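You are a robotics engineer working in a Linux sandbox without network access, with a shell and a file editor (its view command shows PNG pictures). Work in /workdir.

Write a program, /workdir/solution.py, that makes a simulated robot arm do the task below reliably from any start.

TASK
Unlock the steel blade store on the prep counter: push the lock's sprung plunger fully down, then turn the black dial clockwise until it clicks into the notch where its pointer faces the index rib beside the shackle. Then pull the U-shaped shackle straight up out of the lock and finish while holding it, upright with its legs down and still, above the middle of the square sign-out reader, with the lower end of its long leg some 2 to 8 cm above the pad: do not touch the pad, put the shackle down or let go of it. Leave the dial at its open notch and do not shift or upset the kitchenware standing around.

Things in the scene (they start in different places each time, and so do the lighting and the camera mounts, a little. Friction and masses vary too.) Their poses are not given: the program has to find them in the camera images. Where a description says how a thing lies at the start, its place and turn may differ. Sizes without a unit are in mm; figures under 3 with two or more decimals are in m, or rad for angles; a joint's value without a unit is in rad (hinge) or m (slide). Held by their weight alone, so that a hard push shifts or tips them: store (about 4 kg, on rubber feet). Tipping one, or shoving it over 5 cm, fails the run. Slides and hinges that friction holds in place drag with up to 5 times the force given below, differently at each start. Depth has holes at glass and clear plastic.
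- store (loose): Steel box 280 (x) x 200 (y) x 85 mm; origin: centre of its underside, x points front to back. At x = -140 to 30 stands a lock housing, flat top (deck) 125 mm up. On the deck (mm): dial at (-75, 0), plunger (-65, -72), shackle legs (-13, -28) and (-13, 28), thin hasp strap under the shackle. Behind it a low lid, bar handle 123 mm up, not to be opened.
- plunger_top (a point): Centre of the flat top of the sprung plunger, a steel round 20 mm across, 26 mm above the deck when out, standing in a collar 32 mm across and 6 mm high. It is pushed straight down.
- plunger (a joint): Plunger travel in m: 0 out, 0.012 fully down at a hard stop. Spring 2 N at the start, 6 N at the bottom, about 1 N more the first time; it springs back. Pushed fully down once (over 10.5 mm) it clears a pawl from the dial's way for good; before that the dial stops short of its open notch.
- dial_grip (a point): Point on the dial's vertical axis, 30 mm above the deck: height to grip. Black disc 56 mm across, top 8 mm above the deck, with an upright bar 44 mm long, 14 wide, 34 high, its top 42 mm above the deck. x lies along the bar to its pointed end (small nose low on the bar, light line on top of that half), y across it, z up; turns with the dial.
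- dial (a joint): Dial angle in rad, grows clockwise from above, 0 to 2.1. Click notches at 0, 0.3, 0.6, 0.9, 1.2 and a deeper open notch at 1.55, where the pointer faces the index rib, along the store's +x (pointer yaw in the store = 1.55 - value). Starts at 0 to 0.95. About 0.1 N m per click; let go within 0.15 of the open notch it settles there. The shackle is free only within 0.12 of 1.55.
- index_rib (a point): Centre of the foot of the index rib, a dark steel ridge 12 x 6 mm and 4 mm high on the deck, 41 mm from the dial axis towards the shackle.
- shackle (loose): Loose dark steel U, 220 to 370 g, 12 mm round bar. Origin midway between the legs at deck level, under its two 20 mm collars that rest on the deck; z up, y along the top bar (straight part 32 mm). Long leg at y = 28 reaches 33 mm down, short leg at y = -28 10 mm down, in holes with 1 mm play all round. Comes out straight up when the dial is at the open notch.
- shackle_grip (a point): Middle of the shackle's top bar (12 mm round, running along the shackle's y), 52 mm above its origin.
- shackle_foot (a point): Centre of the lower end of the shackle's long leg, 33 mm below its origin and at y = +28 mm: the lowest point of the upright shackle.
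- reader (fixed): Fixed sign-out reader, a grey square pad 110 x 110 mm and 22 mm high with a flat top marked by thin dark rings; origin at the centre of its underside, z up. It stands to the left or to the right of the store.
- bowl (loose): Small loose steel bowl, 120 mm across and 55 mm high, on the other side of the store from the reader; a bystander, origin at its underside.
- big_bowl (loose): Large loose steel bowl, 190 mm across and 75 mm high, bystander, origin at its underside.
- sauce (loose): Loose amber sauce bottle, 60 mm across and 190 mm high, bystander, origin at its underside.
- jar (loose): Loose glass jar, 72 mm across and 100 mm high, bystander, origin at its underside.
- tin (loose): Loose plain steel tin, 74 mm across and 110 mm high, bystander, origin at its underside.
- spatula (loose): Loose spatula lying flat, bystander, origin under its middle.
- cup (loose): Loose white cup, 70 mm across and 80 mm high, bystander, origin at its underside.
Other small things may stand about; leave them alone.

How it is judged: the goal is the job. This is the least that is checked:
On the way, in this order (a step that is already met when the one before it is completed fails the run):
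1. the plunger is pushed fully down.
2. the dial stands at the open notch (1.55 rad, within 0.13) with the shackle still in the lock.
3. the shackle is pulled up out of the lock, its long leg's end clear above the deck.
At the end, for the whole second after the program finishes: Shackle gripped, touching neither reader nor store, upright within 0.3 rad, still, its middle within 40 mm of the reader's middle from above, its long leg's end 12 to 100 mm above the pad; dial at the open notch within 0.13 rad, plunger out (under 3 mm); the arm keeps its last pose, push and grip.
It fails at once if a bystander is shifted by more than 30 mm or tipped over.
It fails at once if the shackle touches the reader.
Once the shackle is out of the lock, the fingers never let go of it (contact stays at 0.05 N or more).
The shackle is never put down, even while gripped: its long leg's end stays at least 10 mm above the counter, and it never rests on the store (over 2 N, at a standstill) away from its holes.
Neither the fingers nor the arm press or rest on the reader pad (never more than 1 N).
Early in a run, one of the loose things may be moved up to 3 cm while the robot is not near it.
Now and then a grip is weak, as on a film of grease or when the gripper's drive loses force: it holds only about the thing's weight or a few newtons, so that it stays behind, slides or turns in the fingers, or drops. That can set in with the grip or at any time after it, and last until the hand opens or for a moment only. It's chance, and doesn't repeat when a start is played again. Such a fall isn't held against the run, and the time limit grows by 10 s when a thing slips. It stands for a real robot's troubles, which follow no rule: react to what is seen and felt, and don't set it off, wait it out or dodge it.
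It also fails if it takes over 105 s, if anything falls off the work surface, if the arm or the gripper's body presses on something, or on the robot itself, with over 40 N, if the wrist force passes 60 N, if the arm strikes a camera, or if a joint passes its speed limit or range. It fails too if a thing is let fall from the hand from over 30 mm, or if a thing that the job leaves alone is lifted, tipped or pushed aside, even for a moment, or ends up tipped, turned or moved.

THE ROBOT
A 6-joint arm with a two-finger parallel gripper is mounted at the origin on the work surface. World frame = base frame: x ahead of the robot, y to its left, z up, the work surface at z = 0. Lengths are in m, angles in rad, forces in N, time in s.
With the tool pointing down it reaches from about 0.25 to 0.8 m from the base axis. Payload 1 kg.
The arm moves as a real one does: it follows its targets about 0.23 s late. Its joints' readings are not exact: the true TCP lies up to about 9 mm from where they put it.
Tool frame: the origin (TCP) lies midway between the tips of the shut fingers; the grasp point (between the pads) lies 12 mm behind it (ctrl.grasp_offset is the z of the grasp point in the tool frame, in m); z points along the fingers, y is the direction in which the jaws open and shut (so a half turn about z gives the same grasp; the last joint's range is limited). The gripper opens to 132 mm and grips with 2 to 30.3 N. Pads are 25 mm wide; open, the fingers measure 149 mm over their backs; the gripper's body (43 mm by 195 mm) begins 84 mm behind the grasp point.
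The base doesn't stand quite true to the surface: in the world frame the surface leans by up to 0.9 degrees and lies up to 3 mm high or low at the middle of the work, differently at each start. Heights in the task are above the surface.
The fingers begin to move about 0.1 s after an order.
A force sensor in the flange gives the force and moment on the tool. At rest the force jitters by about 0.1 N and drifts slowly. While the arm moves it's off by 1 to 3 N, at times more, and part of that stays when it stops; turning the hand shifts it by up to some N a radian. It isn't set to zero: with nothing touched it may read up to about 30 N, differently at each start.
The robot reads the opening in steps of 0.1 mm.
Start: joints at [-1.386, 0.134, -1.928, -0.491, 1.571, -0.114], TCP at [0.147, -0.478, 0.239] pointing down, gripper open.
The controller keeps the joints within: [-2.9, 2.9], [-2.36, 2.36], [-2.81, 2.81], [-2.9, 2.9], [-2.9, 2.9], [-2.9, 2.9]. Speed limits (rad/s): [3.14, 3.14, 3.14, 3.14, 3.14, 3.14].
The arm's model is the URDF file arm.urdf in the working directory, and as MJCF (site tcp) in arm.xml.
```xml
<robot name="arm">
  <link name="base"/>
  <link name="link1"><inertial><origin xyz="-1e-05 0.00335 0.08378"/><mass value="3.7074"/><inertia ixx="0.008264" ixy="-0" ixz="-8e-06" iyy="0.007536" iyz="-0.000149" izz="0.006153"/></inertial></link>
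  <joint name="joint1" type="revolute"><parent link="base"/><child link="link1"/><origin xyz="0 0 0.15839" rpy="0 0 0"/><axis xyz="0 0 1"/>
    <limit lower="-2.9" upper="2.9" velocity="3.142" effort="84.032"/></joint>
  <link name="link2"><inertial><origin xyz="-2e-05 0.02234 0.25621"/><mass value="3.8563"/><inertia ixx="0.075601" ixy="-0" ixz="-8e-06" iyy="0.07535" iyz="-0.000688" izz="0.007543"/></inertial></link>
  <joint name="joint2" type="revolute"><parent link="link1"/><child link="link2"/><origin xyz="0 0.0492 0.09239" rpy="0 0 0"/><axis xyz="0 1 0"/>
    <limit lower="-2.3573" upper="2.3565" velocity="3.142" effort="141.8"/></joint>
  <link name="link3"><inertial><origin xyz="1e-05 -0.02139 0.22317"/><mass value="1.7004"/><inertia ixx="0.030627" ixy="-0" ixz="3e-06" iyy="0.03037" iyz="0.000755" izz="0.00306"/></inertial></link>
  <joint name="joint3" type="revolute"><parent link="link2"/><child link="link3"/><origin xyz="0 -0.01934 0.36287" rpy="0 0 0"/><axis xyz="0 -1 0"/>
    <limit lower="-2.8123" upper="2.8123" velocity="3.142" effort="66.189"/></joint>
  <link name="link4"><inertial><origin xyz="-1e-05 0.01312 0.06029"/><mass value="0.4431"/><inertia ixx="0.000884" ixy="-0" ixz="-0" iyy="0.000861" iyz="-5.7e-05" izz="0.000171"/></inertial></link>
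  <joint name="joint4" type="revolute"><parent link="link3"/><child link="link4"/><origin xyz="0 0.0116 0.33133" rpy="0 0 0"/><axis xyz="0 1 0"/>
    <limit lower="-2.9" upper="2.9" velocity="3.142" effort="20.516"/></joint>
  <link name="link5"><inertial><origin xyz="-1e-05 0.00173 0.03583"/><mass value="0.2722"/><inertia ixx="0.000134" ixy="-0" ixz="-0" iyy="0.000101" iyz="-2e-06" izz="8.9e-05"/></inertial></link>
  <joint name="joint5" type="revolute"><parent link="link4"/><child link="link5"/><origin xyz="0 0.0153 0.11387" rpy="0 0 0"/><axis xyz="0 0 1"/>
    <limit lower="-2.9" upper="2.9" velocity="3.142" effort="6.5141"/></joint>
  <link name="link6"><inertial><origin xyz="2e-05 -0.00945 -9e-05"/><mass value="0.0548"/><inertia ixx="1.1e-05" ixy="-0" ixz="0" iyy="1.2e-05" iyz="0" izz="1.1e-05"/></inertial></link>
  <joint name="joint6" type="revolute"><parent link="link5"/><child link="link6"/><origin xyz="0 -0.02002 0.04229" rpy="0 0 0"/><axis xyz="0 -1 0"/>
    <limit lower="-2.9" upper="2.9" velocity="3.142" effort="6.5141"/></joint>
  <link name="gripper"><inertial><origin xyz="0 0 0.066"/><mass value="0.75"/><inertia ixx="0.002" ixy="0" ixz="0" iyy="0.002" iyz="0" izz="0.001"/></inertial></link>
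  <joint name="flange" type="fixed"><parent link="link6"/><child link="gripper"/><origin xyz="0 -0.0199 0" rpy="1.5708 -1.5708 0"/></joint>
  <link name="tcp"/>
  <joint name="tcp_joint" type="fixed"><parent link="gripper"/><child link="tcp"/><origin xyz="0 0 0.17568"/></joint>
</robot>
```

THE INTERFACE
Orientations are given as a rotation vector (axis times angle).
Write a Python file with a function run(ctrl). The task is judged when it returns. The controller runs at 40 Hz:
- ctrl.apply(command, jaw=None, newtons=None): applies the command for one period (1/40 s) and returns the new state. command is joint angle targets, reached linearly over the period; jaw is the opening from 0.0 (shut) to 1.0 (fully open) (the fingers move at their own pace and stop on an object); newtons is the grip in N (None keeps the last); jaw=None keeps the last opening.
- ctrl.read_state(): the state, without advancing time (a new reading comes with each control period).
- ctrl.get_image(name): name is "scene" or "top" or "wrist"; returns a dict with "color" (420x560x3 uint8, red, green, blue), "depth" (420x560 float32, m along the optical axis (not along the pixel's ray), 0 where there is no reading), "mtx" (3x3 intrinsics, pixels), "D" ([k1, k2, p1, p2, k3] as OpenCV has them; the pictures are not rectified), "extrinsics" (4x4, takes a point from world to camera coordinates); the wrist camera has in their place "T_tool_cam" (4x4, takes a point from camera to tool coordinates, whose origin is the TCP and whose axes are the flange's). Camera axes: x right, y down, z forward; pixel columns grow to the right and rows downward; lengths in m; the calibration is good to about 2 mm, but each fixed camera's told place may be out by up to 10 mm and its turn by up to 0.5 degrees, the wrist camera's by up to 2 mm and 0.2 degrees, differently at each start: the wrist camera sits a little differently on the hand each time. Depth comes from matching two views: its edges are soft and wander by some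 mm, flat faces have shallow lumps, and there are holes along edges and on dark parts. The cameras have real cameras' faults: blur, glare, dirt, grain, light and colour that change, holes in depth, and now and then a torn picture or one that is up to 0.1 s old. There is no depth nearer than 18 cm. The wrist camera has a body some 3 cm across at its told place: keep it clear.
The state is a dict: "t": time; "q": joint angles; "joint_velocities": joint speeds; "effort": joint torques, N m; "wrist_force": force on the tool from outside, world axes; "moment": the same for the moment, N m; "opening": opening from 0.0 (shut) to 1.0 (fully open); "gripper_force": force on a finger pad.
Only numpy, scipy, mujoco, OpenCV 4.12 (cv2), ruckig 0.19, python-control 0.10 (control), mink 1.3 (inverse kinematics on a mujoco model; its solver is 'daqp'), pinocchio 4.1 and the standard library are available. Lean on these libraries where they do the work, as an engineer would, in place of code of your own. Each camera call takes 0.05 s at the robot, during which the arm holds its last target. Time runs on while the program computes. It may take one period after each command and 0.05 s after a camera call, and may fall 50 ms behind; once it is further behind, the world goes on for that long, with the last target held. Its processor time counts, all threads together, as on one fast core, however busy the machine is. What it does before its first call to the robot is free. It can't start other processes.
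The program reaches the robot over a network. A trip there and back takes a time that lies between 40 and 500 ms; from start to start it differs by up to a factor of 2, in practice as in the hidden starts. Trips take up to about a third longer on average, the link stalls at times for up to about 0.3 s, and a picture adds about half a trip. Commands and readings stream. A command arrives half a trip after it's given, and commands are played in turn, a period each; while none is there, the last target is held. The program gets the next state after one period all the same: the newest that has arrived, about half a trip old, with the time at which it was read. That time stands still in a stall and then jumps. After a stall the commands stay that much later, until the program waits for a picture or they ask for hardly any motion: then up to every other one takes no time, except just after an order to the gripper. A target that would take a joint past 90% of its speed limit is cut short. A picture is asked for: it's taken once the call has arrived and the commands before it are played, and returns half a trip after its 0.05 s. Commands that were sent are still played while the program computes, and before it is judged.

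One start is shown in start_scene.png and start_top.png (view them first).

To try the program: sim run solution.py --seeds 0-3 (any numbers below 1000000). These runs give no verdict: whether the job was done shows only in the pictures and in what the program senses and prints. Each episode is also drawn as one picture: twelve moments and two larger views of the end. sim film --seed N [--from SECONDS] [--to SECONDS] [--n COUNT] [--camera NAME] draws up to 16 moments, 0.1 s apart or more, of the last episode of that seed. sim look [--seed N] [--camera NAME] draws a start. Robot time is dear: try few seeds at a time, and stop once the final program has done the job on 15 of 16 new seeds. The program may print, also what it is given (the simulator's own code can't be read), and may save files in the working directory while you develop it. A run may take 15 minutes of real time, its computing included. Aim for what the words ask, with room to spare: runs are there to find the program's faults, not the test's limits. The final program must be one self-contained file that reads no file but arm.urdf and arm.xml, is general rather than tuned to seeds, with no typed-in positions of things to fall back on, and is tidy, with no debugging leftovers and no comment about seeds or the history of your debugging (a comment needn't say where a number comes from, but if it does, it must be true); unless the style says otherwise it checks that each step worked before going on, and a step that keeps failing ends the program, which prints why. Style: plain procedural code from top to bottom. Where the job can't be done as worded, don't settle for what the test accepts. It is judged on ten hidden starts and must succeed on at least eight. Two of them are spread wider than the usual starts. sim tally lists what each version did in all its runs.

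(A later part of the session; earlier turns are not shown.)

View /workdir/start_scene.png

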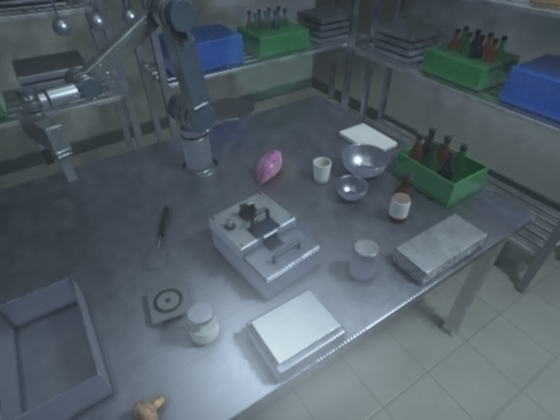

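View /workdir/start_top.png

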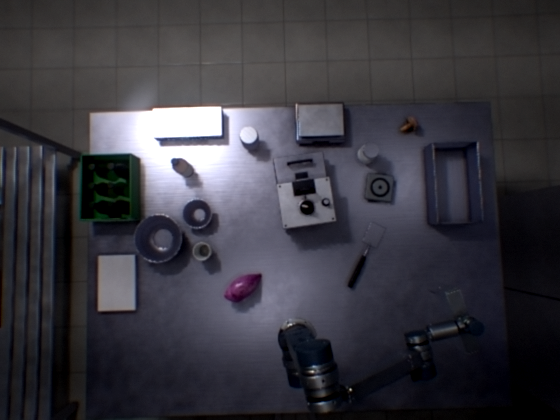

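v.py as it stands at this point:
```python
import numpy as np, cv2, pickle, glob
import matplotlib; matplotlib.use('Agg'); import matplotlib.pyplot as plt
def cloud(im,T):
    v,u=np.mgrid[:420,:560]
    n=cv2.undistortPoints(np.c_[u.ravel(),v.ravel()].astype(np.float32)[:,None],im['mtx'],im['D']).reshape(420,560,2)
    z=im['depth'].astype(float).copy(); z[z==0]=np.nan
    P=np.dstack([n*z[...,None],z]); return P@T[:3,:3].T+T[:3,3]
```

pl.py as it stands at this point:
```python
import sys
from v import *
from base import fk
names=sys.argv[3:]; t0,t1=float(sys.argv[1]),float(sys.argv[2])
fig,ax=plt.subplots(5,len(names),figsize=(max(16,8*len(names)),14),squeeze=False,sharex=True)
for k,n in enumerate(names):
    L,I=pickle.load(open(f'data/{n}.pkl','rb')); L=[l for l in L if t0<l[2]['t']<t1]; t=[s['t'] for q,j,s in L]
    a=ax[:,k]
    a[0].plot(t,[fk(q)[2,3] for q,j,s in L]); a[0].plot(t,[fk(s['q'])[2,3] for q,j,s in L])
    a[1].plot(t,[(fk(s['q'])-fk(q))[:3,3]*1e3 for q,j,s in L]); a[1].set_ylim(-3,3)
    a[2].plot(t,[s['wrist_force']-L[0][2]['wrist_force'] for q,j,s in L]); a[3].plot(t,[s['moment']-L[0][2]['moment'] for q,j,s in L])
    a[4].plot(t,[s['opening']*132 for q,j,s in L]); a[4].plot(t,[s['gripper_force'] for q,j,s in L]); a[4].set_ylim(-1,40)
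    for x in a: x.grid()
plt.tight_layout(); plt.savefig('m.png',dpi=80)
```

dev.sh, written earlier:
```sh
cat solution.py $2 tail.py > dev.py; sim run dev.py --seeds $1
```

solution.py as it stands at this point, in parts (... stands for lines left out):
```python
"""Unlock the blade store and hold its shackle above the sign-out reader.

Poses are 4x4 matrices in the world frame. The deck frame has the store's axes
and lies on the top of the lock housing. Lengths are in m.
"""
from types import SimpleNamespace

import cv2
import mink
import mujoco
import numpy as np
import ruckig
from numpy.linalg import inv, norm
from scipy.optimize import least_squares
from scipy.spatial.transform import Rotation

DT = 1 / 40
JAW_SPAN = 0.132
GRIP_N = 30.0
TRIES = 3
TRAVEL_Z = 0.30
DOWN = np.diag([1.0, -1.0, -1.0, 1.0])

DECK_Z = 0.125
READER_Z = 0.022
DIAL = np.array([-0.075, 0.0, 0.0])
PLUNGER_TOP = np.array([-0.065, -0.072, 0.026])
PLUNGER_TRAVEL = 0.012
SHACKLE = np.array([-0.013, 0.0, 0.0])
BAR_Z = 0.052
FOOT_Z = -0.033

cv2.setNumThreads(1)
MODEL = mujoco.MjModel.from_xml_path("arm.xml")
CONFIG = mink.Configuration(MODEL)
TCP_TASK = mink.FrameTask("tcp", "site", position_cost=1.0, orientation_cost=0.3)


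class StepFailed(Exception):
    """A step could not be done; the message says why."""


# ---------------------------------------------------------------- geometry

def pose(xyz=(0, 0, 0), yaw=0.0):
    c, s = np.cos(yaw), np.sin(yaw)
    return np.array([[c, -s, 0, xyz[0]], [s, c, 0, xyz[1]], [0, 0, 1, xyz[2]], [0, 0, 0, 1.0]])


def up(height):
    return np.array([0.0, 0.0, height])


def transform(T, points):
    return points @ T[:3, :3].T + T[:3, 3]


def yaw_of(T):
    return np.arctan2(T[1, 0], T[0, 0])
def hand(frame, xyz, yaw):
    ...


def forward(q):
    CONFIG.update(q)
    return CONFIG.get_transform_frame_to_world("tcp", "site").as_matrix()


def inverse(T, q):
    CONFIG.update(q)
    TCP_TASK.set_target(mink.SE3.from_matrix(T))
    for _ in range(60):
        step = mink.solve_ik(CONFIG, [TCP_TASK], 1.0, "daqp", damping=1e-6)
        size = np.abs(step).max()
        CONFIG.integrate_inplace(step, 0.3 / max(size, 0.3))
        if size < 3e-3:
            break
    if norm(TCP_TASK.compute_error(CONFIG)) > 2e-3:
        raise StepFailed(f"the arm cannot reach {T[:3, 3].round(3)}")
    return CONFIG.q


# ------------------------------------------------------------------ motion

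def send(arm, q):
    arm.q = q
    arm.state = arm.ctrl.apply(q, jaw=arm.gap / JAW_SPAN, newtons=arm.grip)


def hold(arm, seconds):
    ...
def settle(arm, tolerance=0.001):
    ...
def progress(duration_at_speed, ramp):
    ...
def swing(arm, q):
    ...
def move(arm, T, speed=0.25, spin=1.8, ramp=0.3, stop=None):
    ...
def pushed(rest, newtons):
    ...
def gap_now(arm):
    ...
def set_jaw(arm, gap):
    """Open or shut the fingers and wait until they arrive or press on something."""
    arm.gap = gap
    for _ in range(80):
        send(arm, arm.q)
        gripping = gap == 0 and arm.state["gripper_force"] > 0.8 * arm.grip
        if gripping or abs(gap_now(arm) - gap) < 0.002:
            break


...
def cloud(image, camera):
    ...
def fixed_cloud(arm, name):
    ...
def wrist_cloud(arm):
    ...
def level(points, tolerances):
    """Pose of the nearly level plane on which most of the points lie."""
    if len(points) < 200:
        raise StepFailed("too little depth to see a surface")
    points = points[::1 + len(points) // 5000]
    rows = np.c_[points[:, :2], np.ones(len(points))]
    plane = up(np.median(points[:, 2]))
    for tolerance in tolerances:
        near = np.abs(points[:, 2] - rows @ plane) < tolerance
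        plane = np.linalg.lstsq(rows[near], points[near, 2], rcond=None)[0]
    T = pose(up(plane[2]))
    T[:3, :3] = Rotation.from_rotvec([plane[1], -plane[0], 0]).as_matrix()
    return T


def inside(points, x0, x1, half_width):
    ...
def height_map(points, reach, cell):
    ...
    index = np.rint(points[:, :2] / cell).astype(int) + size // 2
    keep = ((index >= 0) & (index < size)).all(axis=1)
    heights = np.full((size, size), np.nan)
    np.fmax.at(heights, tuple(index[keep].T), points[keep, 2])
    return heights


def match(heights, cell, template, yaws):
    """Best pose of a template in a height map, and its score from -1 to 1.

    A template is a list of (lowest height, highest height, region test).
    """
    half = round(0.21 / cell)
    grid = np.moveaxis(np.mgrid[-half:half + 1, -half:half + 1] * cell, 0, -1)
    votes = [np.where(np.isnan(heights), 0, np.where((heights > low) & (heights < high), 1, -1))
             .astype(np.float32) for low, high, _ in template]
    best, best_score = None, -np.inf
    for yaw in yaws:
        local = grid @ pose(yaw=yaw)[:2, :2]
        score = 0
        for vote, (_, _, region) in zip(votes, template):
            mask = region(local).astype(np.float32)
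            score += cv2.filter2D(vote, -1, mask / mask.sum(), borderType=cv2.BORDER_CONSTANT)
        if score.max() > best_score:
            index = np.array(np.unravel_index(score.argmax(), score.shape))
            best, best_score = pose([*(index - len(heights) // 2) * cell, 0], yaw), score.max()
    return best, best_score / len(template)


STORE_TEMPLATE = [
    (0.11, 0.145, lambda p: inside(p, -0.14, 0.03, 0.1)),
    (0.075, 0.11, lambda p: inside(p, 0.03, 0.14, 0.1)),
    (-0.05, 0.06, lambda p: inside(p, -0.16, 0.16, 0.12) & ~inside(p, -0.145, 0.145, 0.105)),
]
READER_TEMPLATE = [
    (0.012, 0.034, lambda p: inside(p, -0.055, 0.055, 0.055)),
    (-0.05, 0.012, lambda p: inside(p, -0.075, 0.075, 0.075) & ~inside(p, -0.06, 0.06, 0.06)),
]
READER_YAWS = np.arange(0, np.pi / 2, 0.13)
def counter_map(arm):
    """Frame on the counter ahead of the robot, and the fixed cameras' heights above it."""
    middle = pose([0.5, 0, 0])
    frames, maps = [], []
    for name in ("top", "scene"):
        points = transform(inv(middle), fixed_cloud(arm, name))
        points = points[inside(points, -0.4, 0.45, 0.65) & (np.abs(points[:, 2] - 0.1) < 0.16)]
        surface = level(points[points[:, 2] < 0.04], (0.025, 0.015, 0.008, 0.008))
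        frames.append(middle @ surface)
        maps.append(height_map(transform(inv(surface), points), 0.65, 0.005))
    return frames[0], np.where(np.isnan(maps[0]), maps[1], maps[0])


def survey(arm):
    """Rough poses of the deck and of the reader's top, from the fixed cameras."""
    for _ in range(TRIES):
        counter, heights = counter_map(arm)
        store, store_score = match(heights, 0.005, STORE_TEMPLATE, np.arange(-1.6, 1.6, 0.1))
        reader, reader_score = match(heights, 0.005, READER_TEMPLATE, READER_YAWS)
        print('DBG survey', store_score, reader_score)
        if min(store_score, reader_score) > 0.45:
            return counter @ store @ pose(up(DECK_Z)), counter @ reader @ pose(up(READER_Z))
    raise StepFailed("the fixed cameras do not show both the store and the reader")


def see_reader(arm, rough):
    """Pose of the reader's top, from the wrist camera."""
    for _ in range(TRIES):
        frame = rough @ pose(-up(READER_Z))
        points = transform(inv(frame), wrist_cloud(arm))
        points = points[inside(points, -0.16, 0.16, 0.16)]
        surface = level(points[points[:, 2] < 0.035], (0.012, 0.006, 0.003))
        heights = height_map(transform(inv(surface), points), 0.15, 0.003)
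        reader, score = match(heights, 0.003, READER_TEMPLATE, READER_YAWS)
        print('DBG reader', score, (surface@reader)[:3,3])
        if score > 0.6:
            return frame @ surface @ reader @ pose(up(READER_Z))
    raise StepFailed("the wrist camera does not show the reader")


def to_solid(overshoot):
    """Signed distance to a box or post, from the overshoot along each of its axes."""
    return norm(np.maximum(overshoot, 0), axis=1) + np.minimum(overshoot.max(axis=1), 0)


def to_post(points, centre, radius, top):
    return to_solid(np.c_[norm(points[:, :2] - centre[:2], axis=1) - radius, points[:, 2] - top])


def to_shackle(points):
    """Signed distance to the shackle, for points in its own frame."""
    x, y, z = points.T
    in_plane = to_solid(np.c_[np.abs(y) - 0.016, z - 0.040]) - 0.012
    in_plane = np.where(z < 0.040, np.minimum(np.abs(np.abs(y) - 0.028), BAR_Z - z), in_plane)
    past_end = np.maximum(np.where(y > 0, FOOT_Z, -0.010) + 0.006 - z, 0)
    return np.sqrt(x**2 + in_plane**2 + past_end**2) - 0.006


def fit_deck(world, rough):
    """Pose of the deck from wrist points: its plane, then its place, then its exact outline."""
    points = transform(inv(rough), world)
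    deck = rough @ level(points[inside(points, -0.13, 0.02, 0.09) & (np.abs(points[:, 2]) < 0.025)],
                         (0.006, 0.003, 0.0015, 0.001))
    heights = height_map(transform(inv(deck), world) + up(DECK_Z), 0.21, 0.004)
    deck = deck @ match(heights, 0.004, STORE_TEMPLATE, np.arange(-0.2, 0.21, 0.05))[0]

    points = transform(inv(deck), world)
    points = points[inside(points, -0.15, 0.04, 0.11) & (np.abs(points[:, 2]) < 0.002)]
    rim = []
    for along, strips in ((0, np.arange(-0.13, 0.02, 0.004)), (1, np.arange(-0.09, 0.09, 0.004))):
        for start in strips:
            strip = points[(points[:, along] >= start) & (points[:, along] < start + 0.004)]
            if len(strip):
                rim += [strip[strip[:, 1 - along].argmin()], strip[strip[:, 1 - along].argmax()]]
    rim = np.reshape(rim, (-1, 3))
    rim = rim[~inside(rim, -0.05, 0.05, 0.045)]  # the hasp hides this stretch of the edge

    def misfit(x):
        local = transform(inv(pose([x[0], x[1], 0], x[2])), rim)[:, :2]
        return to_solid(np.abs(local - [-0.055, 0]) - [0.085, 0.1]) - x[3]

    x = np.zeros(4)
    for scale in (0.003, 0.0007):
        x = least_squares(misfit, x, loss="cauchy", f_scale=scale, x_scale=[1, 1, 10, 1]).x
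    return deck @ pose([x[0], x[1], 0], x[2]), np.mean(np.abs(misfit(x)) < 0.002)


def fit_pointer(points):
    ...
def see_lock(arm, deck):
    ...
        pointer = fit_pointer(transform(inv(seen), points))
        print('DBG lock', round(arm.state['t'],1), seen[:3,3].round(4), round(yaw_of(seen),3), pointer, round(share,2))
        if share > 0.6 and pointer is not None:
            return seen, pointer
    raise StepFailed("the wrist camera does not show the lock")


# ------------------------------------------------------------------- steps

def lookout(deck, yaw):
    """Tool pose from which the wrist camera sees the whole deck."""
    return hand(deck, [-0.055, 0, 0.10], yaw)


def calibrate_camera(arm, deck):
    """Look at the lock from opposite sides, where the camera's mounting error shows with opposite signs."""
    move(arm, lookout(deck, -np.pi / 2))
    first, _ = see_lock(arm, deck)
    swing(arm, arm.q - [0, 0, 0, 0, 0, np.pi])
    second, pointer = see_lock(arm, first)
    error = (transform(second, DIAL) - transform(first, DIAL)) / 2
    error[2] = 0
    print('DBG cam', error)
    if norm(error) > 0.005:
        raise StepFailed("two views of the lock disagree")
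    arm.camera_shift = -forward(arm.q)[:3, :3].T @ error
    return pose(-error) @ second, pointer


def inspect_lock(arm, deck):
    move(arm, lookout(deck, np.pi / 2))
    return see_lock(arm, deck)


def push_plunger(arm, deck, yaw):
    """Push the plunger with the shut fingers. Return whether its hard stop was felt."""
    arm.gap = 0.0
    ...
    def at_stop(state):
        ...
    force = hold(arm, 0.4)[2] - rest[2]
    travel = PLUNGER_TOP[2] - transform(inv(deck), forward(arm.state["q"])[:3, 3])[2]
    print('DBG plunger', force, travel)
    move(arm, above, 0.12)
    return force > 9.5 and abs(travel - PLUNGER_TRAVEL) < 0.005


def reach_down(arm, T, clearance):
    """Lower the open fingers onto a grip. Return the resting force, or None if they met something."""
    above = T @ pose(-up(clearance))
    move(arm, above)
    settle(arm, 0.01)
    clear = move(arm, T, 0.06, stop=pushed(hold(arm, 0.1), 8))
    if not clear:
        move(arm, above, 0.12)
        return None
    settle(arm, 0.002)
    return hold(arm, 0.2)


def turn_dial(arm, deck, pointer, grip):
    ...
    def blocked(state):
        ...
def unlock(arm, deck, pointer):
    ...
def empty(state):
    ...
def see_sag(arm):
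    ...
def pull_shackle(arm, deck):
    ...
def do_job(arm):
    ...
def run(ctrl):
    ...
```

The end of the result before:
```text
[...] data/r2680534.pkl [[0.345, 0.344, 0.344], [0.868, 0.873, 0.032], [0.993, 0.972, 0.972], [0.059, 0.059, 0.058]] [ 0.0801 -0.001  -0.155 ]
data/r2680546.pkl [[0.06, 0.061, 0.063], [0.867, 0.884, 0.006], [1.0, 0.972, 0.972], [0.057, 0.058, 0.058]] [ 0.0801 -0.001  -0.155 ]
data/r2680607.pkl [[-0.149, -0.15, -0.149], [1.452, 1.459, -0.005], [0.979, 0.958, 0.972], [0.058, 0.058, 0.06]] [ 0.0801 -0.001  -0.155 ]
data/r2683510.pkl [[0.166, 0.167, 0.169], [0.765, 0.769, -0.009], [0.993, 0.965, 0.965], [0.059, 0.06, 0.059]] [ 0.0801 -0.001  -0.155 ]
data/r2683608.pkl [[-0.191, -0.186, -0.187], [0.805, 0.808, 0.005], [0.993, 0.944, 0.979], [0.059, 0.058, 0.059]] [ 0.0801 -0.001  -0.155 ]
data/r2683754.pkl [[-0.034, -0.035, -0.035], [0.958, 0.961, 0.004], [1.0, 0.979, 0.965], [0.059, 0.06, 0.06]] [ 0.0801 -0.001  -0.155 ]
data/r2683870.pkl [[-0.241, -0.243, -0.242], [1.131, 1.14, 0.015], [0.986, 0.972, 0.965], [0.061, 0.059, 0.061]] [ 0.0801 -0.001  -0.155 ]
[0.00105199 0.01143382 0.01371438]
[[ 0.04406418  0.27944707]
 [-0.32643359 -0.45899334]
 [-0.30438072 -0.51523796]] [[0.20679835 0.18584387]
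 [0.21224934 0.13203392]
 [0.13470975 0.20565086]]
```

```bash
cd /workdir; python - <<'E'
from v import *
for n in sorted(glob.glob('data/r26[678]*.pkl')):
    L,I=pickle.load(open(n,'rb'))
    g=np.array([(s['t'],s['gripper_force'],s['opening']*132,s['moment'][2]) for q,j,s in L if j==0 and 5<s['opening']*132<15 and s['t']>18])
    d=g[g[:,2]>12.5][4:]; h=g[g[:,2]<12.5][4:]
    print(n,d[:,1].min().round(1),d[:,2].max().round(1),np.ptp(d[:,3]).round(2),h[:,1].min().round(1),np.ptp(h[:,2]).round(2))
E
python pl.py 11 41 r2680405 r2680607 r2683870
```

View /workdir/m.png

```text
data/r2669904.pkl 29.9 13.9 0.18 30.0 0.0
data/r2669937.pkl 0.0 13.9 0.16 30.0 0.0
data/r2670016.pkl 29.9 13.9 0.15 30.0 0.0
data/r2680405.pkl 15.0 14.0 0.18 30.0 0.0
data/r2680534.pkl 0.0 14.7 0.21 30.0 0.0
data/r2680546.pkl 15.0 14.0 0.18 30.0 0.0
data/r2680607.pkl 15.0 14.0 0.35 30.0 0.0
data/r2683510.pkl 0.0 14.0 0.24 30.0 0.0
data/r2683608.pkl 0.0 14.7 0.19 30.0 0.0
data/r2683754.pkl 15.0 14.0 0.17 10.4 0.33
data/r2683870.pkl 15.0 14.0 0.39 30.0 0.0
```

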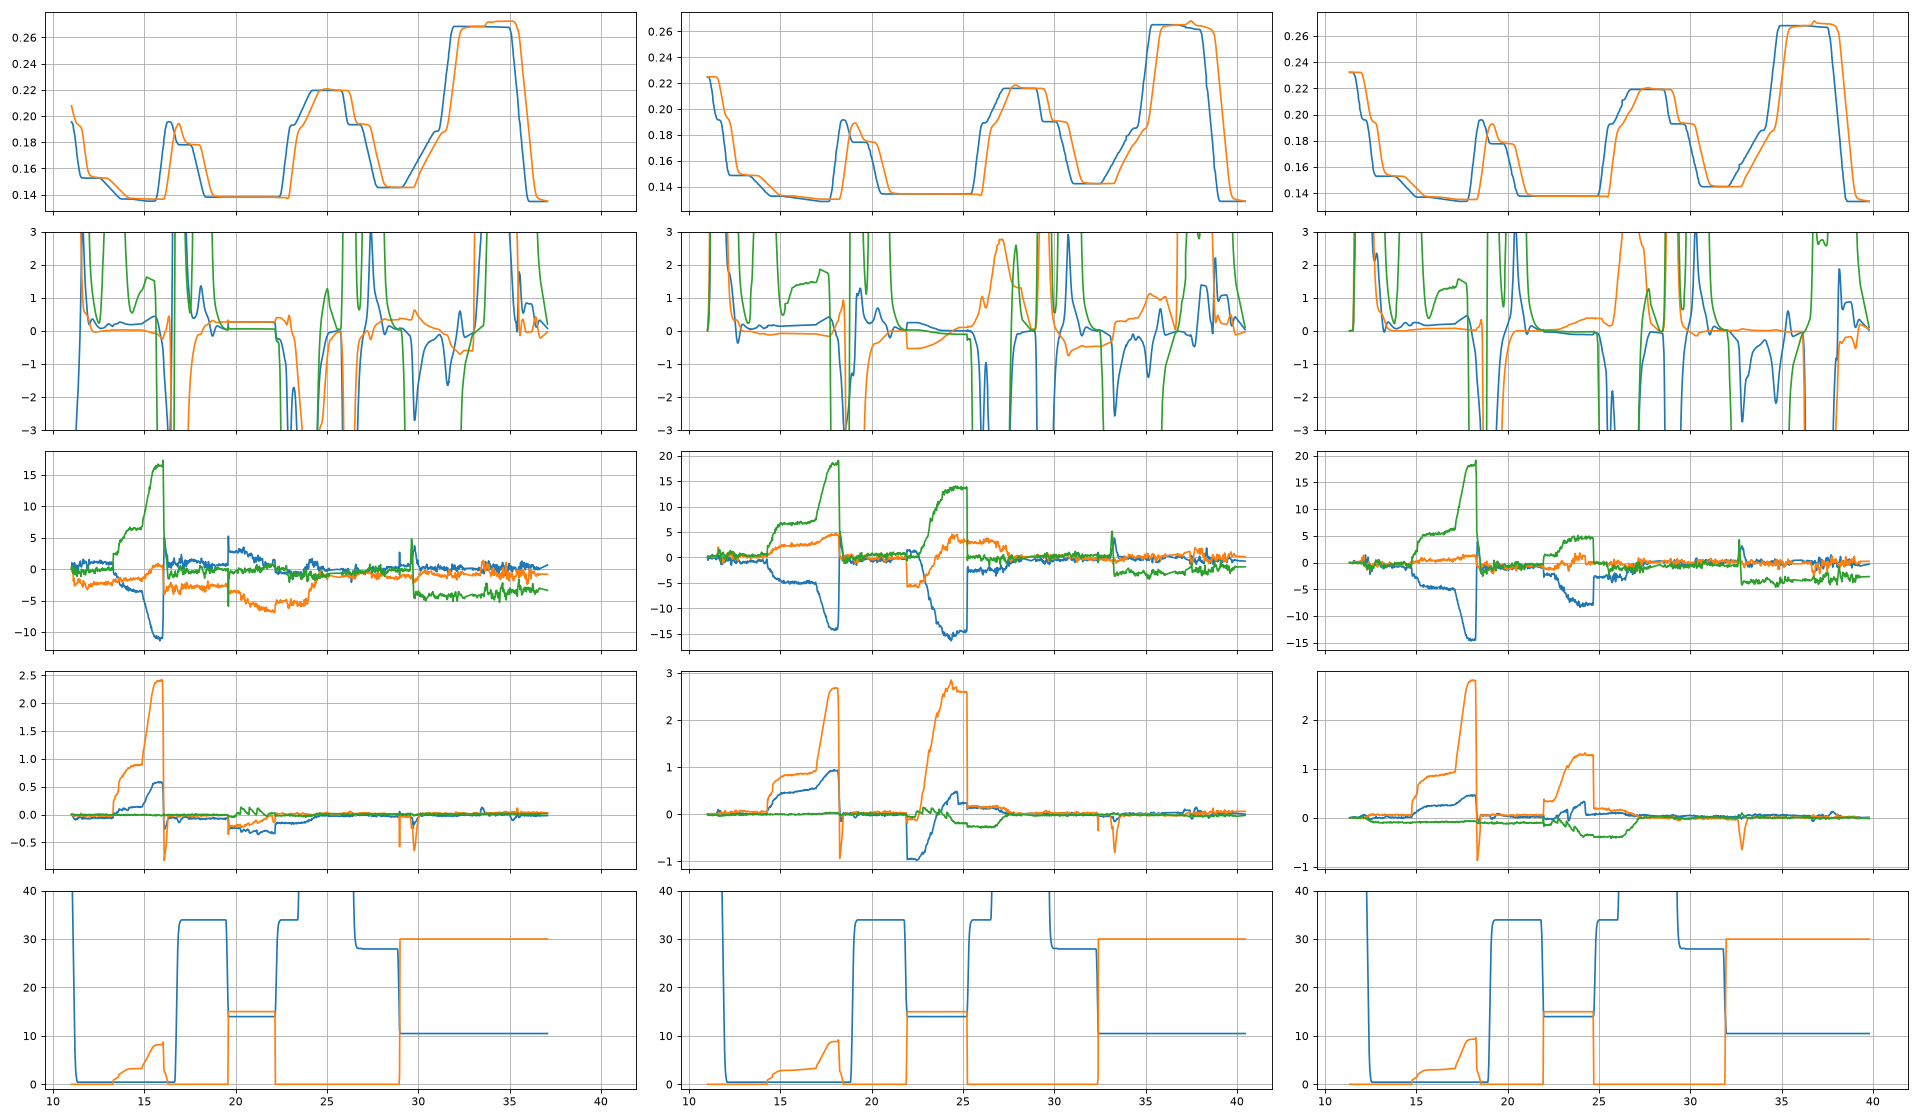

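```bash
cd /workdir; python - <<'E'
s=open('solution.py').read()
def rep(a,b):
    global s
    assert s.count(a)==1,(a,s.count(a)); s=s.replace(a,b)
rep("from scipy.optimize","from scipy import ndimage\nfrom scipy.optimize")
rep("FOOT_Z = -0.033\n",'''FOOT_Z = -0.033
FOOT_OVER_PAD = 0.055
CARRY_Z = 0.25  # of the shackle's origin, so that its foot clears the tallest kitchenware
SHACKLE_SPINE = np.array(
    [[0, 0.028, z] for z in np.arange(-0.028, 0.045, 0.006)]
    + [[0, -0.028, z] for z in np.arange(-0.004, 0.045, 0.006)]
    + [[0, y, BAR_Z] for y in np.arange(-0.018, 0.019, 0.006)])

WORK_MIDDLE = np.array([0.5, 0.0, 0.0])
MAP_CELL = 0.003
''')
rep('''def transform(T, points)''','''def turned(rotvec, pivot=(0, 0, 0)):
    """Rotation about an axis through a pivot."""
    T = np.eye(4)
    T[:3, :3] = Rotation.from_rotvec(rotvec).as_matrix()
    T[:3, 3] = pivot - T[:3, :3] @ pivot
    return T


def at_height(T, z):
    return pose(up(z - T[2, 3])) @ T


def transform(T, points)''')
a=s.index('def inverse'); b=s.index('# ------------------------------------------------------------------ motion')
s=s[:a]+'''def solve(T, q):
    """Joint angles near q that put the tool at T, or None if there are none within range."""
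    CONFIG.update(q)
    TCP_TASK.set_target(mink.SE3.from_matrix(T))
    for _ in range(30):
        step = mink.solve_ik(CONFIG, [TCP_TASK], 1.0, "daqp", damping=1e-6, limits=[])
        size = np.abs(step).max()
        CONFIG.integrate_inplace(step, 0.4 / max(size, 0.4))
        if size < 3e-3:
            q = (CONFIG.q + np.pi) % (2 * np.pi) - np.pi
            in_range = (np.abs(q) < MODEL.jnt_range[:, 1] - 0.05).all()
            return q if in_range and norm(TCP_TASK.compute_error(CONFIG)) < 1e-3 else None
    return None


def inverse(T, q):
    q = solve(T, q)
    if q is None:
        raise StepFailed(f"the arm cannot reach {T[:3, 3].round(3)}")
    return q


'''+s[b:]
rep('''    T = pose(up(plane[2]))
    T[:3, :3] = Rotation.from_rotvec([plane[1], -plane[0], 0]).as_matrix()
    return T''','''    return pose(up(plane[2])) @ turned([plane[1], -plane[0], 0])''')
rep("def match(heights, cell, template, yaws):","def match(heights, cell, template, yaws, radius=0.21):")
rep("half = round(0.21 / cell)","half = round(radius / cell)")
rep("middle = pose([0.5, 0, 0])","middle = pose(WORK_MIDDLE)")
rep("0.005, READER_TEMPLATE, READER_YAWS)","0.005, READER_TEMPLATE, READER_YAWS, 0.11)")
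rep("0.003, READER_TEMPLATE, READER_YAWS)","0.003, READER_TEMPLATE, READER_YAWS, 0.11)")
rep('''        points = transform(inv(frame), wrist_cloud(arm))
''','''        points = transform(inv(frame), mapped_cloud(arm))
''')
rep('''def match(heights''','''def mapped_cloud(arm):
    """Wrist points, which also update the map of obstacles."""
    points = wrist_cloud(arm)
    points = points[transform(inv(forward(arm.q)), points)[:, 2] > 0.03]
    heights = height_map(points - WORK_MIDDLE, 0.75, MAP_CELL)
    arm.obstacles = np.where(np.isnan(heights), arm.obstacles, heights)
    return points


def match(heights''')
a=s.index('def to_post'); b=s.index('def fit_deck')
s=s[:a]+'''def to_shackle(points):
    """Signed distance to the shackle, for points in its own frame."""
    x, y, z = points.T
    off_leg = np.abs(y) - 0.028
    off_spine = np.where(z < 0.040, np.minimum(np.abs(off_leg), BAR_Z - z),
                         to_solid(np.c_[np.abs(y) - 0.016, z - 0.040]) - 0.012)
    bar = to_solid(np.c_[np.hypot(x, off_spine) - 0.006, np.where(y > 0, FOOT_Z, -0.010) - z])
    collars = to_solid(np.c_[np.hypot(x, off_leg) - 0.010, np.abs(z - 0.003) - 0.003])
    return np.minimum(bar, collars)


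'''+s[b:]
a=s.index('# ------------------------------------------------------------------- steps')
s=s[:a]+'''def see_held(arm, held, floor=-np.inf):
    """The shackle's pose in the hand, corrected for any sliding and turning between the pads."""
    points = wrist_cloud(arm)
    tool = forward(arm.q)
    points = transform(inv(tool), points[points[:, 2] > floor])
    local = transform(inv(held), points)
    points = points[inside(local, -0.013, 0.013, 0.07) & (np.abs(local[:, 2] + 0.01) < 0.06)]
    if len(points) < 40:  # too close to the camera for depth, so it has not slid away from it
        return held
    points = points[::1 + len(points) // 150]
    pivot = transform(held, up(BAR_Z if gap_now(arm) < 0.03 else 0.023))

    def slipped(slide, turn):
        return pose(-slide * tool[2, :3]) @ turned([0, turn, 0], pivot) @ held

    def cost(slip):
        misfit = np.abs(to_shackle(transform(inv(slipped(*slip)), points)))
        return np.minimum(misfit, 0.003).mean() + 0.005 * abs(slip[0]) + 0.0005 * abs(slip[1])

    slip = min(product(np.arange(-0.002, 0.03, 0.002), np.arange(-0.4, 0.41, 0.04)), key=cost)
    print('DBG held', round(arm.state['t'],1), len(points), np.round(slip,3), cost(slip), gap_now(arm))
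    return slipped(*slip) if cost(slip) < 0.0018 else held


def find_standing(world, deck):
    """Pose of the shackle if it stands in the lock, from its top bar; otherwise None."""
    points = transform(inv(deck @ pose(SHACKLE)), world)
    points = points[inside(points, -0.07, 0.07, 0.1) & (points[:, 2] > 0.05) & (points[:, 2] < 0.08)]
    if len(points) < 60:
        return None
    top = np.percentile(points[:, 2], 90)
    bar = points[points[:, 2] > top - 0.004, :2]
    spread, axes = np.linalg.eigh(np.cov(bar.T))
    if spread[1] < 6 * spread[0]:
        return None
    middle, along = bar.mean(axis=0), axes[:, 1]
    along = along * np.sign(along @ ([0, 0.028] - middle))
    return deck @ pose(SHACKLE + [*middle, top - 0.006 - BAR_Z], np.arctan2(-along[0], along[1]))


def off_outline(p):
    """Distance from the spine of a lying shackle, for places about its origin with its z along x."""
    flat = p.reshape(-1, 2)
    points = np.c_[np.zeros(len(flat)), -np.abs(flat[:, 1]), flat[:, 0]]
    return (to_shackle(points) + 0.006).reshape(p.shape[:2])


LYING_TEMPLATE = [
    (0.006, 0.035, lambda p: off_outline(p) < 0.004),
    (-0.01, 0.006, lambda p: (off_outline(p) > 0.011) & inside(p, -0.005, 0.07, 0.046)),
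]


def find_lying(world, around, reach):
    """Pose of the fallen shackle within reach of a place, or None."""
    centre = np.array([*around[:2], 0])
    seen = height_map(world - centre, reach, MAP_CELL)
    heights = seen[tuple(ndimage.distance_transform_edt(np.isnan(seen), return_indices=True)[1])]
    ground = ndimage.grey_opening(heights, size=9)
    flat, score = match(seen - ground, MAP_CELL, LYING_TEMPLATE, np.arange(0, 2 * np.pi, 0.2), 0.085)
    flat = pose(centre) @ flat
    points = world[inside(transform(inv(flat), world), -0.045, 0.07, 0.046)]
    points = points[points[:, 2] > cell_values(ground, points - centre) + 0.004]
    if len(points) < 80:
        return None
    points = points[::1 + len(points) // 600]

    best, best_cover = None, 0.75
    for roll in (0, np.pi):
        guess = at_height(flat, np.median(points[:, 2]) - 0.005) @ turned([0, np.pi / 2, 0]) @ pose(yaw=roll)

        def placed(x, guess=guess):
            return guess @ pose(x[:3]) @ turned(x[3:], up(0.02))

        x = np.zeros(6)
        for scale in (0.004, 0.001):
            x = least_squares(lambda x: to_shackle(transform(inv(placed(x)), points)), x, loss="cauchy",
                              f_scale=scale, x_scale=[1, 1, 1, 30, 30, 30], max_nfev=15).x
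        local = transform(inv(placed(x)), points)
        local = local[np.abs(to_shackle(local)) < 0.002]
        cover = np.mean((norm(SHACKLE_SPINE[:, None] - local, axis=2) < 0.009).sum(axis=1) >= 3)
        print('DBG lying', score, cover, len(local), len(points), placed(x)[:3,3].round(3), placed(x)[2,:3].round(2))
        if cover > best_cover:
            best, best_cover = placed(x), cover
    return best


# ---------------------------------------------------------------- planning

def cell_values(heights, points):
    index = np.rint(points[:, :2] / MAP_CELL).astype(int) + len(heights) // 2
    return heights[tuple(index.clip(0, len(heights) - 1).T)]


def obstacle_maps(arm):
    """Heights of the obstacles as seen, and widened to leave the bulky parts a margin."""
    heights = cv2.medianBlur(np.nan_to_num(arm.obstacles, nan=-0.02).astype(np.float32), 3)
    return heights, cv2.dilate(heights, cv2.getStructuringElement(cv2.MORPH_ELLIPSE, (11, 11)))


def clearance(q, maps, slim):
    """Least heights above the obstacles: of the slim points in the tool frame, and of hand and wrist."""
    tool = forward(q)
    slim = transform(tool, slim)
    joints = CONFIG.data.xpos[4:8]
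    spine = np.linspace(joints[:-1], joints[1:], 5).reshape(-1, 1, 3)
    wrist = spine + list(product((-0.03, 0.03), (-0.03, 0.03), (-0.05,)))
    bulky = np.vstack([transform(tool, HAND_POINTS), wrist.reshape(-1, 3)])
    return [np.min(points[:, 2] - cell_values(heights, points - WORK_MIDDLE))
            for points, heights in zip((slim, bulky), maps)]


def finger_points(gap):
    sides = np.outer([-1, 1], gap / 2 + np.array([0, 0.0045, 0.009])).ravel()
    return np.array(list(product((-0.0125, 0, 0.0125), sides, np.arange(0, -0.09, -0.01))))


def regrips():
    """Ways to grip a fallen shackle, best first: (tool pose in its frame, opening to approach with)."""
    for tilt, side, flip in product((0.7, 0.45, 0.2, 0.0), (1, -1), (0, np.pi)):
        sunk = 0.0045 - 0.0125 * np.sin(tilt)  # of the TCP, so that a finger's corner just passes the legs
        across_legs = pose([side * sunk, 0, 0.023]) @ turned([0, side * (np.pi / 2 + tilt), 0])
        yield across_legs @ pose(yaw=flip), 0.084
    for depth, angle, flip in product((0.015, 0.004), (0.8, -0.8, 1.2, -1.2, 1.57, -1.57), (1, -1)):
        across_bar = pose(up(BAR_Z)) @ turned([0, angle, 0])
        yield hand(across_bar, up(-depth), flip * np.pi / 2), 0.026


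def plan_showing(q, held, reader, maps):
    """Joint angles high above the reader from which the shackle can be lowered upright, or None."""
    slim = np.vstack([transform(held, SHACKLE_SPINE), finger_points(0.07)])
    shackle = forward(q) @ held
    yaw = np.arctan2(-shackle[0, 1], shackle[1, 1])
    for turn in sorted(np.arange(-6, 6) * np.pi / 6, key=abs):
        final = pose(reader[:3, 3] + up(FOOT_OVER_PAD - FOOT_Z), yaw + turn)
        high = solve(at_height(final, CARRY_Z) @ inv(held), q)
        low = None if high is None else solve(final @ inv(held), high)
        if low is None or np.abs(low - high).max() > 1.0 or not 0.4 < high[4] < np.pi - 0.4:
            continue
        if all(min(clearance(p, maps, slim)) > 0.015 for p in [*np.linspace(q, high, 10), low]):
            return high
    return None


def plan_regrip(arm, shackle, reader):
    """A grip on the fallen shackle that is free of obstacles and lets it be shown, or None."""
    maps = obstacle_maps(arm)
    for grip, gap in regrips():
        T = shackle @ grip
        if T[2, 2] > -0.7:
            continue
        high = solve(at_height(T, TRAVEL_Z), arm.q)
        low = None if high is None else solve(T, high)
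        if low is None or np.abs(low - high).max() > 1.2:
            continue
        fingers, body = clearance(low, maps, finger_points(gap))
        print('DBG regrip', gap, T[2,2].round(2), round(fingers,4), round(body,3))
        if fingers > 0 and body > 0.008 and plan_showing(high, inv(grip), reader, maps) is not None:
            return grip, gap
    return None


'''+s[a:]
rep("from types import","from itertools import product\nfrom types import")
rep("WORK_MIDDLE = np",'''# Points on the gripper's body and on the wrist camera, in the tool frame.
HAND_POINTS = np.array(
    list(product((-0.022, 0.022), np.linspace(-0.098, 0.098, 11), (-0.09, -0.12, -0.15, -0.176)))
    + list(product((0.06, 0.1), (-0.02, 0.02), (-0.135, -0.175))))
WORK_MIDDLE = np''')
a=s.index('def reach_down'); 
s=s[:a]+'''def reach_down(arm, T, height):
    """Lower the open fingers onto a grip. Return the resting force, or None if they met something."""
    above = pose(up(height)) @ T
    move(arm, above)
    settle(arm, 0.01)
    touched = pushed(hold(arm, 0.1), 7)
    if move(arm, pose(up(0.01)) @ T, 0.06, stop=touched) and move(arm, T, 0.02, stop=touched):
        settle(arm, 0.002)
        if not touched(arm.state):
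            return hold(arm, 0.15)
    move(arm, above, 0.12)
    return None


def turn_dial(arm, deck, pointer, grip):
    """Turn the pointer to the index rib. Return whether the dial resisted on the way."""
    arm.gap, arm.grip = 0.034, grip
    spot = DIAL + up(0.018)
    rest = reach_down(arm, hand(deck, spot, pointer), 0.04)
    if rest is None:
        return False
    set_jaw(arm, 0.0)
    torque = arm.state["moment"][2]

    def resists(state):
        return (abs(state["moment"][2] - torque) > 0.8 or norm(state["wrist_force"] - rest) > 30
                or gap_now(arm) > 0.019)

    completed = move(arm, hand(deck, spot, 0.0), spin=0.7, stop=resists)
    settle(arm, 0.01)
    set_jaw(arm, 0.034)
    move(arm, pose(up(0.055)) @ forward(arm.q), 0.12)
    return not completed


def unlock(arm, deck, pointer):
    """Push the plunger and turn the dial until it is seen at the open notch; return the deck."""
    pawl_cleared = False
    for attempt in range(TRIES):
        pawl_cleared = pawl_cleared or push_plunger(arm, deck, pointer)
        if pawl_cleared:
            resisted = turn_dial(arm, deck, pointer, GRIP_N if attempt else GRIP_N / 2)
            pawl_cleared = not resisted
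        deck, pointer = inspect_lock(arm, deck)
        if abs(pointer) < AT_NOTCH:
            return deck
        print("The dial is not at the open notch yet.")
    raise StepFailed("the dial does not reach the open notch")


def gripping(arm):
    return gap_now(arm) > 0.007


def pull_shackle(arm, seat):
    """Pull the standing shackle out. Return its pose in the hand, or None if it did not come."""
    grip = hand(seat, up(0.027), np.pi / 2)
    held = inv(grip) @ seat
    arm.gap, arm.grip = 0.028, GRIP_N
    rest = reach_down(arm, grip, 0.048)
    if rest is None:
        return None
    jammed = pushed(rest, 18)
    for _ in range(TRIES):
        # While both legs are still in their holes, a poor grip can safely be taken afresh.
        set_jaw(arm, 0.0)
        if gripping(arm) and move(arm, grip @ pose(-up(0.008)), 0.015, stop=jammed):
            seen = see_held(arm, held, floor=seat[2, 3] + 0.004)
            if seen[2, 3] - held[2, 3] < 0.003 and arm.state["gripper_force"] > GRIP_N / 2:
                break
        print("The shackle does not follow the fingers.")
        move(arm, grip, 0.03)
        set_jaw(arm, 0.028)
    else:
        return None
    if not move(arm, grip @ pose(-up(0.04)), 0.04, stop=jammed):
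        move(arm, grip, 0.02, stop=lambda state: state["wrist_force"][2] - rest[2] > 6)
        set_jaw(arm, 0.028)
        return None
    move(arm, grip @ pose(-up(CARRY_Z - DECK_Z)), 0.15)
    return held


def pick_up(arm, shackle, reader):
    """Grip the fallen shackle and lift it. Return its pose in the hand, or None."""
    plan = plan_regrip(arm, shackle, reader)
    if plan is None:
        raise StepFailed("the shackle has fallen where the hand cannot get at it")
    grip, arm.gap = plan
    arm.grip = GRIP_N
    swing(arm, inverse(at_height(shackle @ grip, TRAVEL_Z), arm.q))
    move(arm, pose(up(0.07)) @ shackle @ grip)
    closer = find_lying(wrist_cloud(arm), shackle[:3, 3], 0.12)
    if closer is not None and norm(closer - shackle) < 0.3:
        shackle = closer
    if reach_down(arm, shackle @ grip, 0.04) is None:
        return None
    set_jaw(arm, 0.0)
    move(arm, at_height(shackle @ grip, TRAVEL_Z), 0.15)
    return inv(grip)


def regain(arm, deck, reader):
    """Find the shackle and grip it anew. Return its pose in the hand, or None."""
    lock = transform(deck, SHACKLE)
    move(arm, at_height(forward(arm.q), TRAVEL_Z))
    arm.gap = JAW_SPAN
    for share in (0.3, 1.0, -0.1):
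        place = lock + share * (reader[:3, 3] - lock)
        swing(arm, inverse(overhead(place), arm.q))
        points = mapped_cloud(arm)
        if find_standing(points, deck) is not None:
            deck, pointer = inspect_lock(arm, deck)
            if abs(pointer) > AT_NOTCH:
                deck = unlock(arm, deck, pointer)
            seat = find_standing(wrist_cloud(arm), deck)
            return None if seat is None else pull_shackle(arm, seat)
        shackle = find_lying(points, place, 0.3)
        if shackle is not None:
            swing(arm, inverse(overhead(shackle[:3, 3]), arm.q))
            closer = find_lying(mapped_cloud(arm), shackle[:3, 3], 0.12)
            return pick_up(arm, shackle if closer is None else closer, reader)
    raise StepFailed("the fallen shackle is nowhere to be seen")


def show(arm, held, reader):
    """Hold the shackle upright above the reader. Return False if it has left the fingers."""
    if not gripping(arm):
        return False
    high = plan_showing(arm.q, held, reader, obstacle_maps(arm))
    if high is None:
        raise StepFailed("there is no free way to the reader")
    swing(arm, high)
    final = pose(reader[:3, 3] + up(FOOT_OVER_PAD - FOOT_Z), yaw_of(forward(high) @ held))
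    for _ in range(TRIES):
        if not gripping(arm):
            return False
        move(arm, final @ inv(held), 0.15, spin=0.6)
        held = see_held(arm, held)
        error = inv(final) @ forward(arm.q) @ held
        if gripping(arm) and norm(error[:3, 3]) < 0.012 and error[2, 2] > np.cos(0.15):
            return True
    raise StepFailed("the shackle keeps slipping in the fingers")


def do_job(arm):
    deck, reader = survey(arm)
    move(arm, at_height(forward(arm.q), TRAVEL_Z))
    swing(arm, inverse(overhead(reader[:3, 3]), arm.q))
    reader = see_reader(arm, reader)

    swing(arm, inverse(at_height(lookout(deck, -np.pi / 2), TRAVEL_Z), arm.q))
    deck, pointer = calibrate_camera(arm, deck)
    deck = unlock(arm, deck, pointer)

    held = pull_shackle(arm, deck @ pose(SHACKLE))
    for attempt in range(TRIES + 1):
        if held is not None and show(arm, held, reader):
            return
        if attempt < TRIES:
            print("The shackle is not in the hand: looking for it.")
            held = regain(arm, deck, reader)
    raise StepFailed("the shackle does not stay in the hand")


def run(ctrl):
    state = ctrl.read_state()
    arm = SimpleNamespace(ctrl=ctrl, state=state, q=np.array(state["q"]), gap=JAW_SPAN, grip=GRIP_N,
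                          camera_shift=np.zeros(3), obstacles=np.nan)
    try:
        do_job(arm)
        print("Done: holding the shackle above the reader.")
    except StepFailed as reason:
        print(f"Stopped: {reason}.")
'''
rep('''def calibrate_camera''','''def overhead(place):
    """Tool pose at travel height from which the wrist camera sees a place and its surroundings."""
    bearing = np.arctan2(place[1], place[0])
    return hand(pose(yaw=bearing), [min(norm(place[:2]) + 0.02, 0.68), 0, TRAVEL_Z], -bearing)


def calibrate_camera''')
rep('''def inspect_lock(arm, deck):
''','''def inspect_lock(arm, deck):
    arm.gap = JAW_SPAN
''')
rep("BAR_Z = 0.052\n","AT_NOTCH = 0.09\nBAR_Z = 0.052\n")
rep('''        gripping = gap == 0 and arm.state["gripper_force"] > 0.8 * arm.grip
        if gripping or''','''        pressing = gap == 0 and arm.state["gripper_force"] > 0.8 * arm.grip
        if pressing or''')
open('solution.py','w').write(s)
E
cat > drop.py <<'E'

_send = send
_D = {'n': 0, 'done': False, 'frac': None}
def send(arm, q):
    z = forward(q)[2,3]
    if not _D['done'] and 0.009 < gap_now(arm) < 0.012 and arm.gap == 0 and arm.state['t'] > 25 and z > 0.2:
        if _D['frac'] is None: _D['frac'] = DELAYS[int(abs(q[0]*1e4)) % len(DELAYS)]; print('TEST delay', _D['frac'])
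        _D['n'] += 1
        if _D['n'] > _D['frac']: _D['done'] = True; _D['open'] = 5; print('TEST drop', arm.state['t'])
    if _D.get('open', 0) > 0:
        _D['open'] -= 1; arm.q = q; arm.state = arm.ctrl.apply(q, jaw=0.13)
    else: _send(arm, q)
DELAYS=[5,30,45,55]
E
sh dev.sh 11-13 drop.py | grep -v -e survey -e 'DBG lock' -e 'DBG cam' -e 'DBG reader'
```

```text
seed 11: ran (69.02 s, 2.52 s of it while the program computed)
  peaks (forces smoothed over 0.04 s; joint_speed as a share of its limit): {'wrist_N': 20.09, 'joint_speed': 0.76}
  printed:
    DBG plunger 13.301322795638157 0.012759459308636454
    DBG held 33.8 105 [ 0.004 -0.   ] 0.0008183523624854369 0.010479878603945374
    The shackle does not follow the fingers.
    DBG held 36.9 103 [ 0.002 -0.   ] 0.0007055207856319434 0.010479878603945374
    TEST delay 30
    TEST drop 38.9917
    The shackle is not in the hand: looking for it.
    DBG lying 0.45838603 0.4827586206896552 301 412 [0.733 0.008 0.084] [-0.52  0.85 -0.01]
    DBG lying 0.45838603 0.3793103448275862 171 412 [ 0.734 -0.005  0.09 ] [ 0.74 -0.65  0.15]
    DBG lying 0.41285652 0.5517241379310345 124 488 [0.378 0.504 0.016] [-0.97 -0.23 -0.07]
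    DBG lying 0.41285652 0.6896551724137931 164 488 [0.383 0.5   0.017] [ 0.97  0.21 -0.12]
    DBG lying 0.63831544 0.6896551724137931 427 582 [ 0.541 -0.17   0.006] [-1.    0.01 -0.08]
    DBG lying 0.63831544 0.7931034482758621 523 582 [ 0.538 -0.17   0.005] [ 1.   -0.01 -0.06]
    DBG lying 0.99013156 0.9310344827586207 387 458 [ 0.537 -0.169  0.003] [-1.    0.01 -0.06]
    DBG lying 0.99013156 1.0 414 458 [ 0.537 -0.168  0.003] [ 1.   -0.01 -0.06]
    DBG regrip 0.084 -0.73 0.002 0.026
    DBG lying 0.8445052 0.8275862068965517 537 586 [ 0.541 -0.167  0.002] [-1.   -0.   -0.07]
    DBG lying 0.8445052 0.9655172413793104 551 586 [ 0.541 -0.167  0.002] [ 1.    0.   -0.07]
    The shackle is not in the hand: looking for it.
    DBG lying 0.4565816 0.5172413793103449 310 439 [0.726 0.01  0.081] [-0.27  0.96 -0.01]
    DBG lying 0.4565816 0.3793103448275862 172 439 [0.733 0.001 0.088] [ 0.68 -0.71  0.17]
    DBG lying 0.39918187 0.5517241379310345 128 481 [0.379 0.503 0.016] [-0.97 -0.23 -0.08]
    DBG lying 0.39918187 0.6896551724137931 152 481 [0.385 0.499 0.016] [ 0.97  0.19 -0.13]
    DBG lying 0.63220906 0.6551724137931034 414 560 [ 0.542 -0.17   0.006] [-1.    0.01 -0.08]
    DBG lying 0.63220906 0.7241379310344828 499 560 [ 0.538 -0.171  0.005] [ 1.   -0.01 -0.06]
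    Stopped: the fallen shackle is nowhere to be seen.
    LOG r2716170
seed 12: ran (63.79 s, 1.57 s of it while the program computed)
  peaks (forces smoothed over 0.04 s; joint_speed as a share of its limit): {'wrist_N': 23.71, 'joint_speed': 0.76}
  printed:
    DBG plunger 14.37958602011715 0.013983978091046848
    DBG held 36.3 120 [0.002 0.04 ] 0.0007123695973130494 0.010479878603945374
    TEST delay 45
    TEST drop 38.7333
    The shackle is not in the hand: looking for it.
    DBG lying 0.37333333 0.4827586206896552 304 333 [0.632 0.156 0.117] [-0.98 -0.21  0.01]
    DBG lying 0.37333333 0.3448275862068966 219 333 [0.632 0.164 0.117] [ 0.98  0.21 -0.  ]
    DBG lying 0.98013246 0.9655172413793104 118 575 [ 0.483 -0.543  0.069] [-0.02 -0.16 -0.99]
    DBG lying 0.98013246 0.9655172413793104 103 575 [ 0.489 -0.549  0.066] [ 0.14 -0.17 -0.98]
    DBG lying 0.9966887 1.0 470 583 [ 0.492 -0.515  0.008] [-1.    0.01 -0.07]
    DBG lying 0.9966887 0.896551724137931 450 583 [ 0.492 -0.515  0.008] [ 1.   -0.01 -0.07]
    DBG regrip 0.084 -0.72 0.0016 0.022
    DBG lying 0.98675495 1.0 494 546 [ 0.494 -0.516  0.008] [-1.    0.01 -0.08]
    DBG lying 0.98675495 0.896551724137931 479 546 [ 0.494 -0.516  0.008] [ 1.   -0.01 -0.08]
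    DBG held 62.2 129 [ 0. -0.] 0.0009567720847375693 0.06648172989377846
    Done: holding the shackle above the reader.
    LOG r2715191
seed 13: ran (58.18 s, 1.29 s of it while the program computed)
  peaks (forces smoothed over 0.04 s; joint_speed as a share of its limit): {'wrist_N': 19.99, 'joint_speed': 0.76}
  printed:
    DBG plunger 12.768428279839407 0.012294969648549512
    DBG held 34.1 145 [0.002 0.04 ] 0.0008252921653815088 0.010479878603945374
    TEST delay 30
    TEST drop 36.225
    The shackle is not in the hand: looking for it.
    DBG lying 0.9706771 1.0 456 589 [ 0.673 -0.294 -0.   ] [-1.    0.02 -0.07]
    DBG lying 0.9706771 0.9310344827586207 437 589 [ 0.673 -0.294 -0.   ] [ 1.   -0.02 -0.07]
    DBG lying 1.0 1.0 466 522 [ 0.672 -0.291 -0.002] [-1.    0.02 -0.06]
    DBG lying 1.0 0.896551724137931 442 522 [ 0.673 -0.291 -0.002] [ 1.   -0.02 -0.07]
    DBG regrip 0.084 -0.72 0.0018 0.047
    DBG lying 0.9877118 1.0 493 565 [ 0.674 -0.292 -0.001] [-1.    0.03 -0.07]
    DBG lying 0.9877118 0.896551724137931 478 565 [ 0.674 -0.292 -0.001] [ 1.   -0.03 -0.07]
    DBG held 56.6 126 [ 0. -0.] 0.0009984485141741068 0.06680922610015175
    Done: holding the shackle above the reader.
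    LOG r2714673
seed 11 drawn, picture: /workdir/pics/film_19_11.png
seed 12 drawn, picture: /workdir/pics/film_19_12.png
seed 13 drawn, picture: /workdir/pics/film_19_13.png
3 run
```

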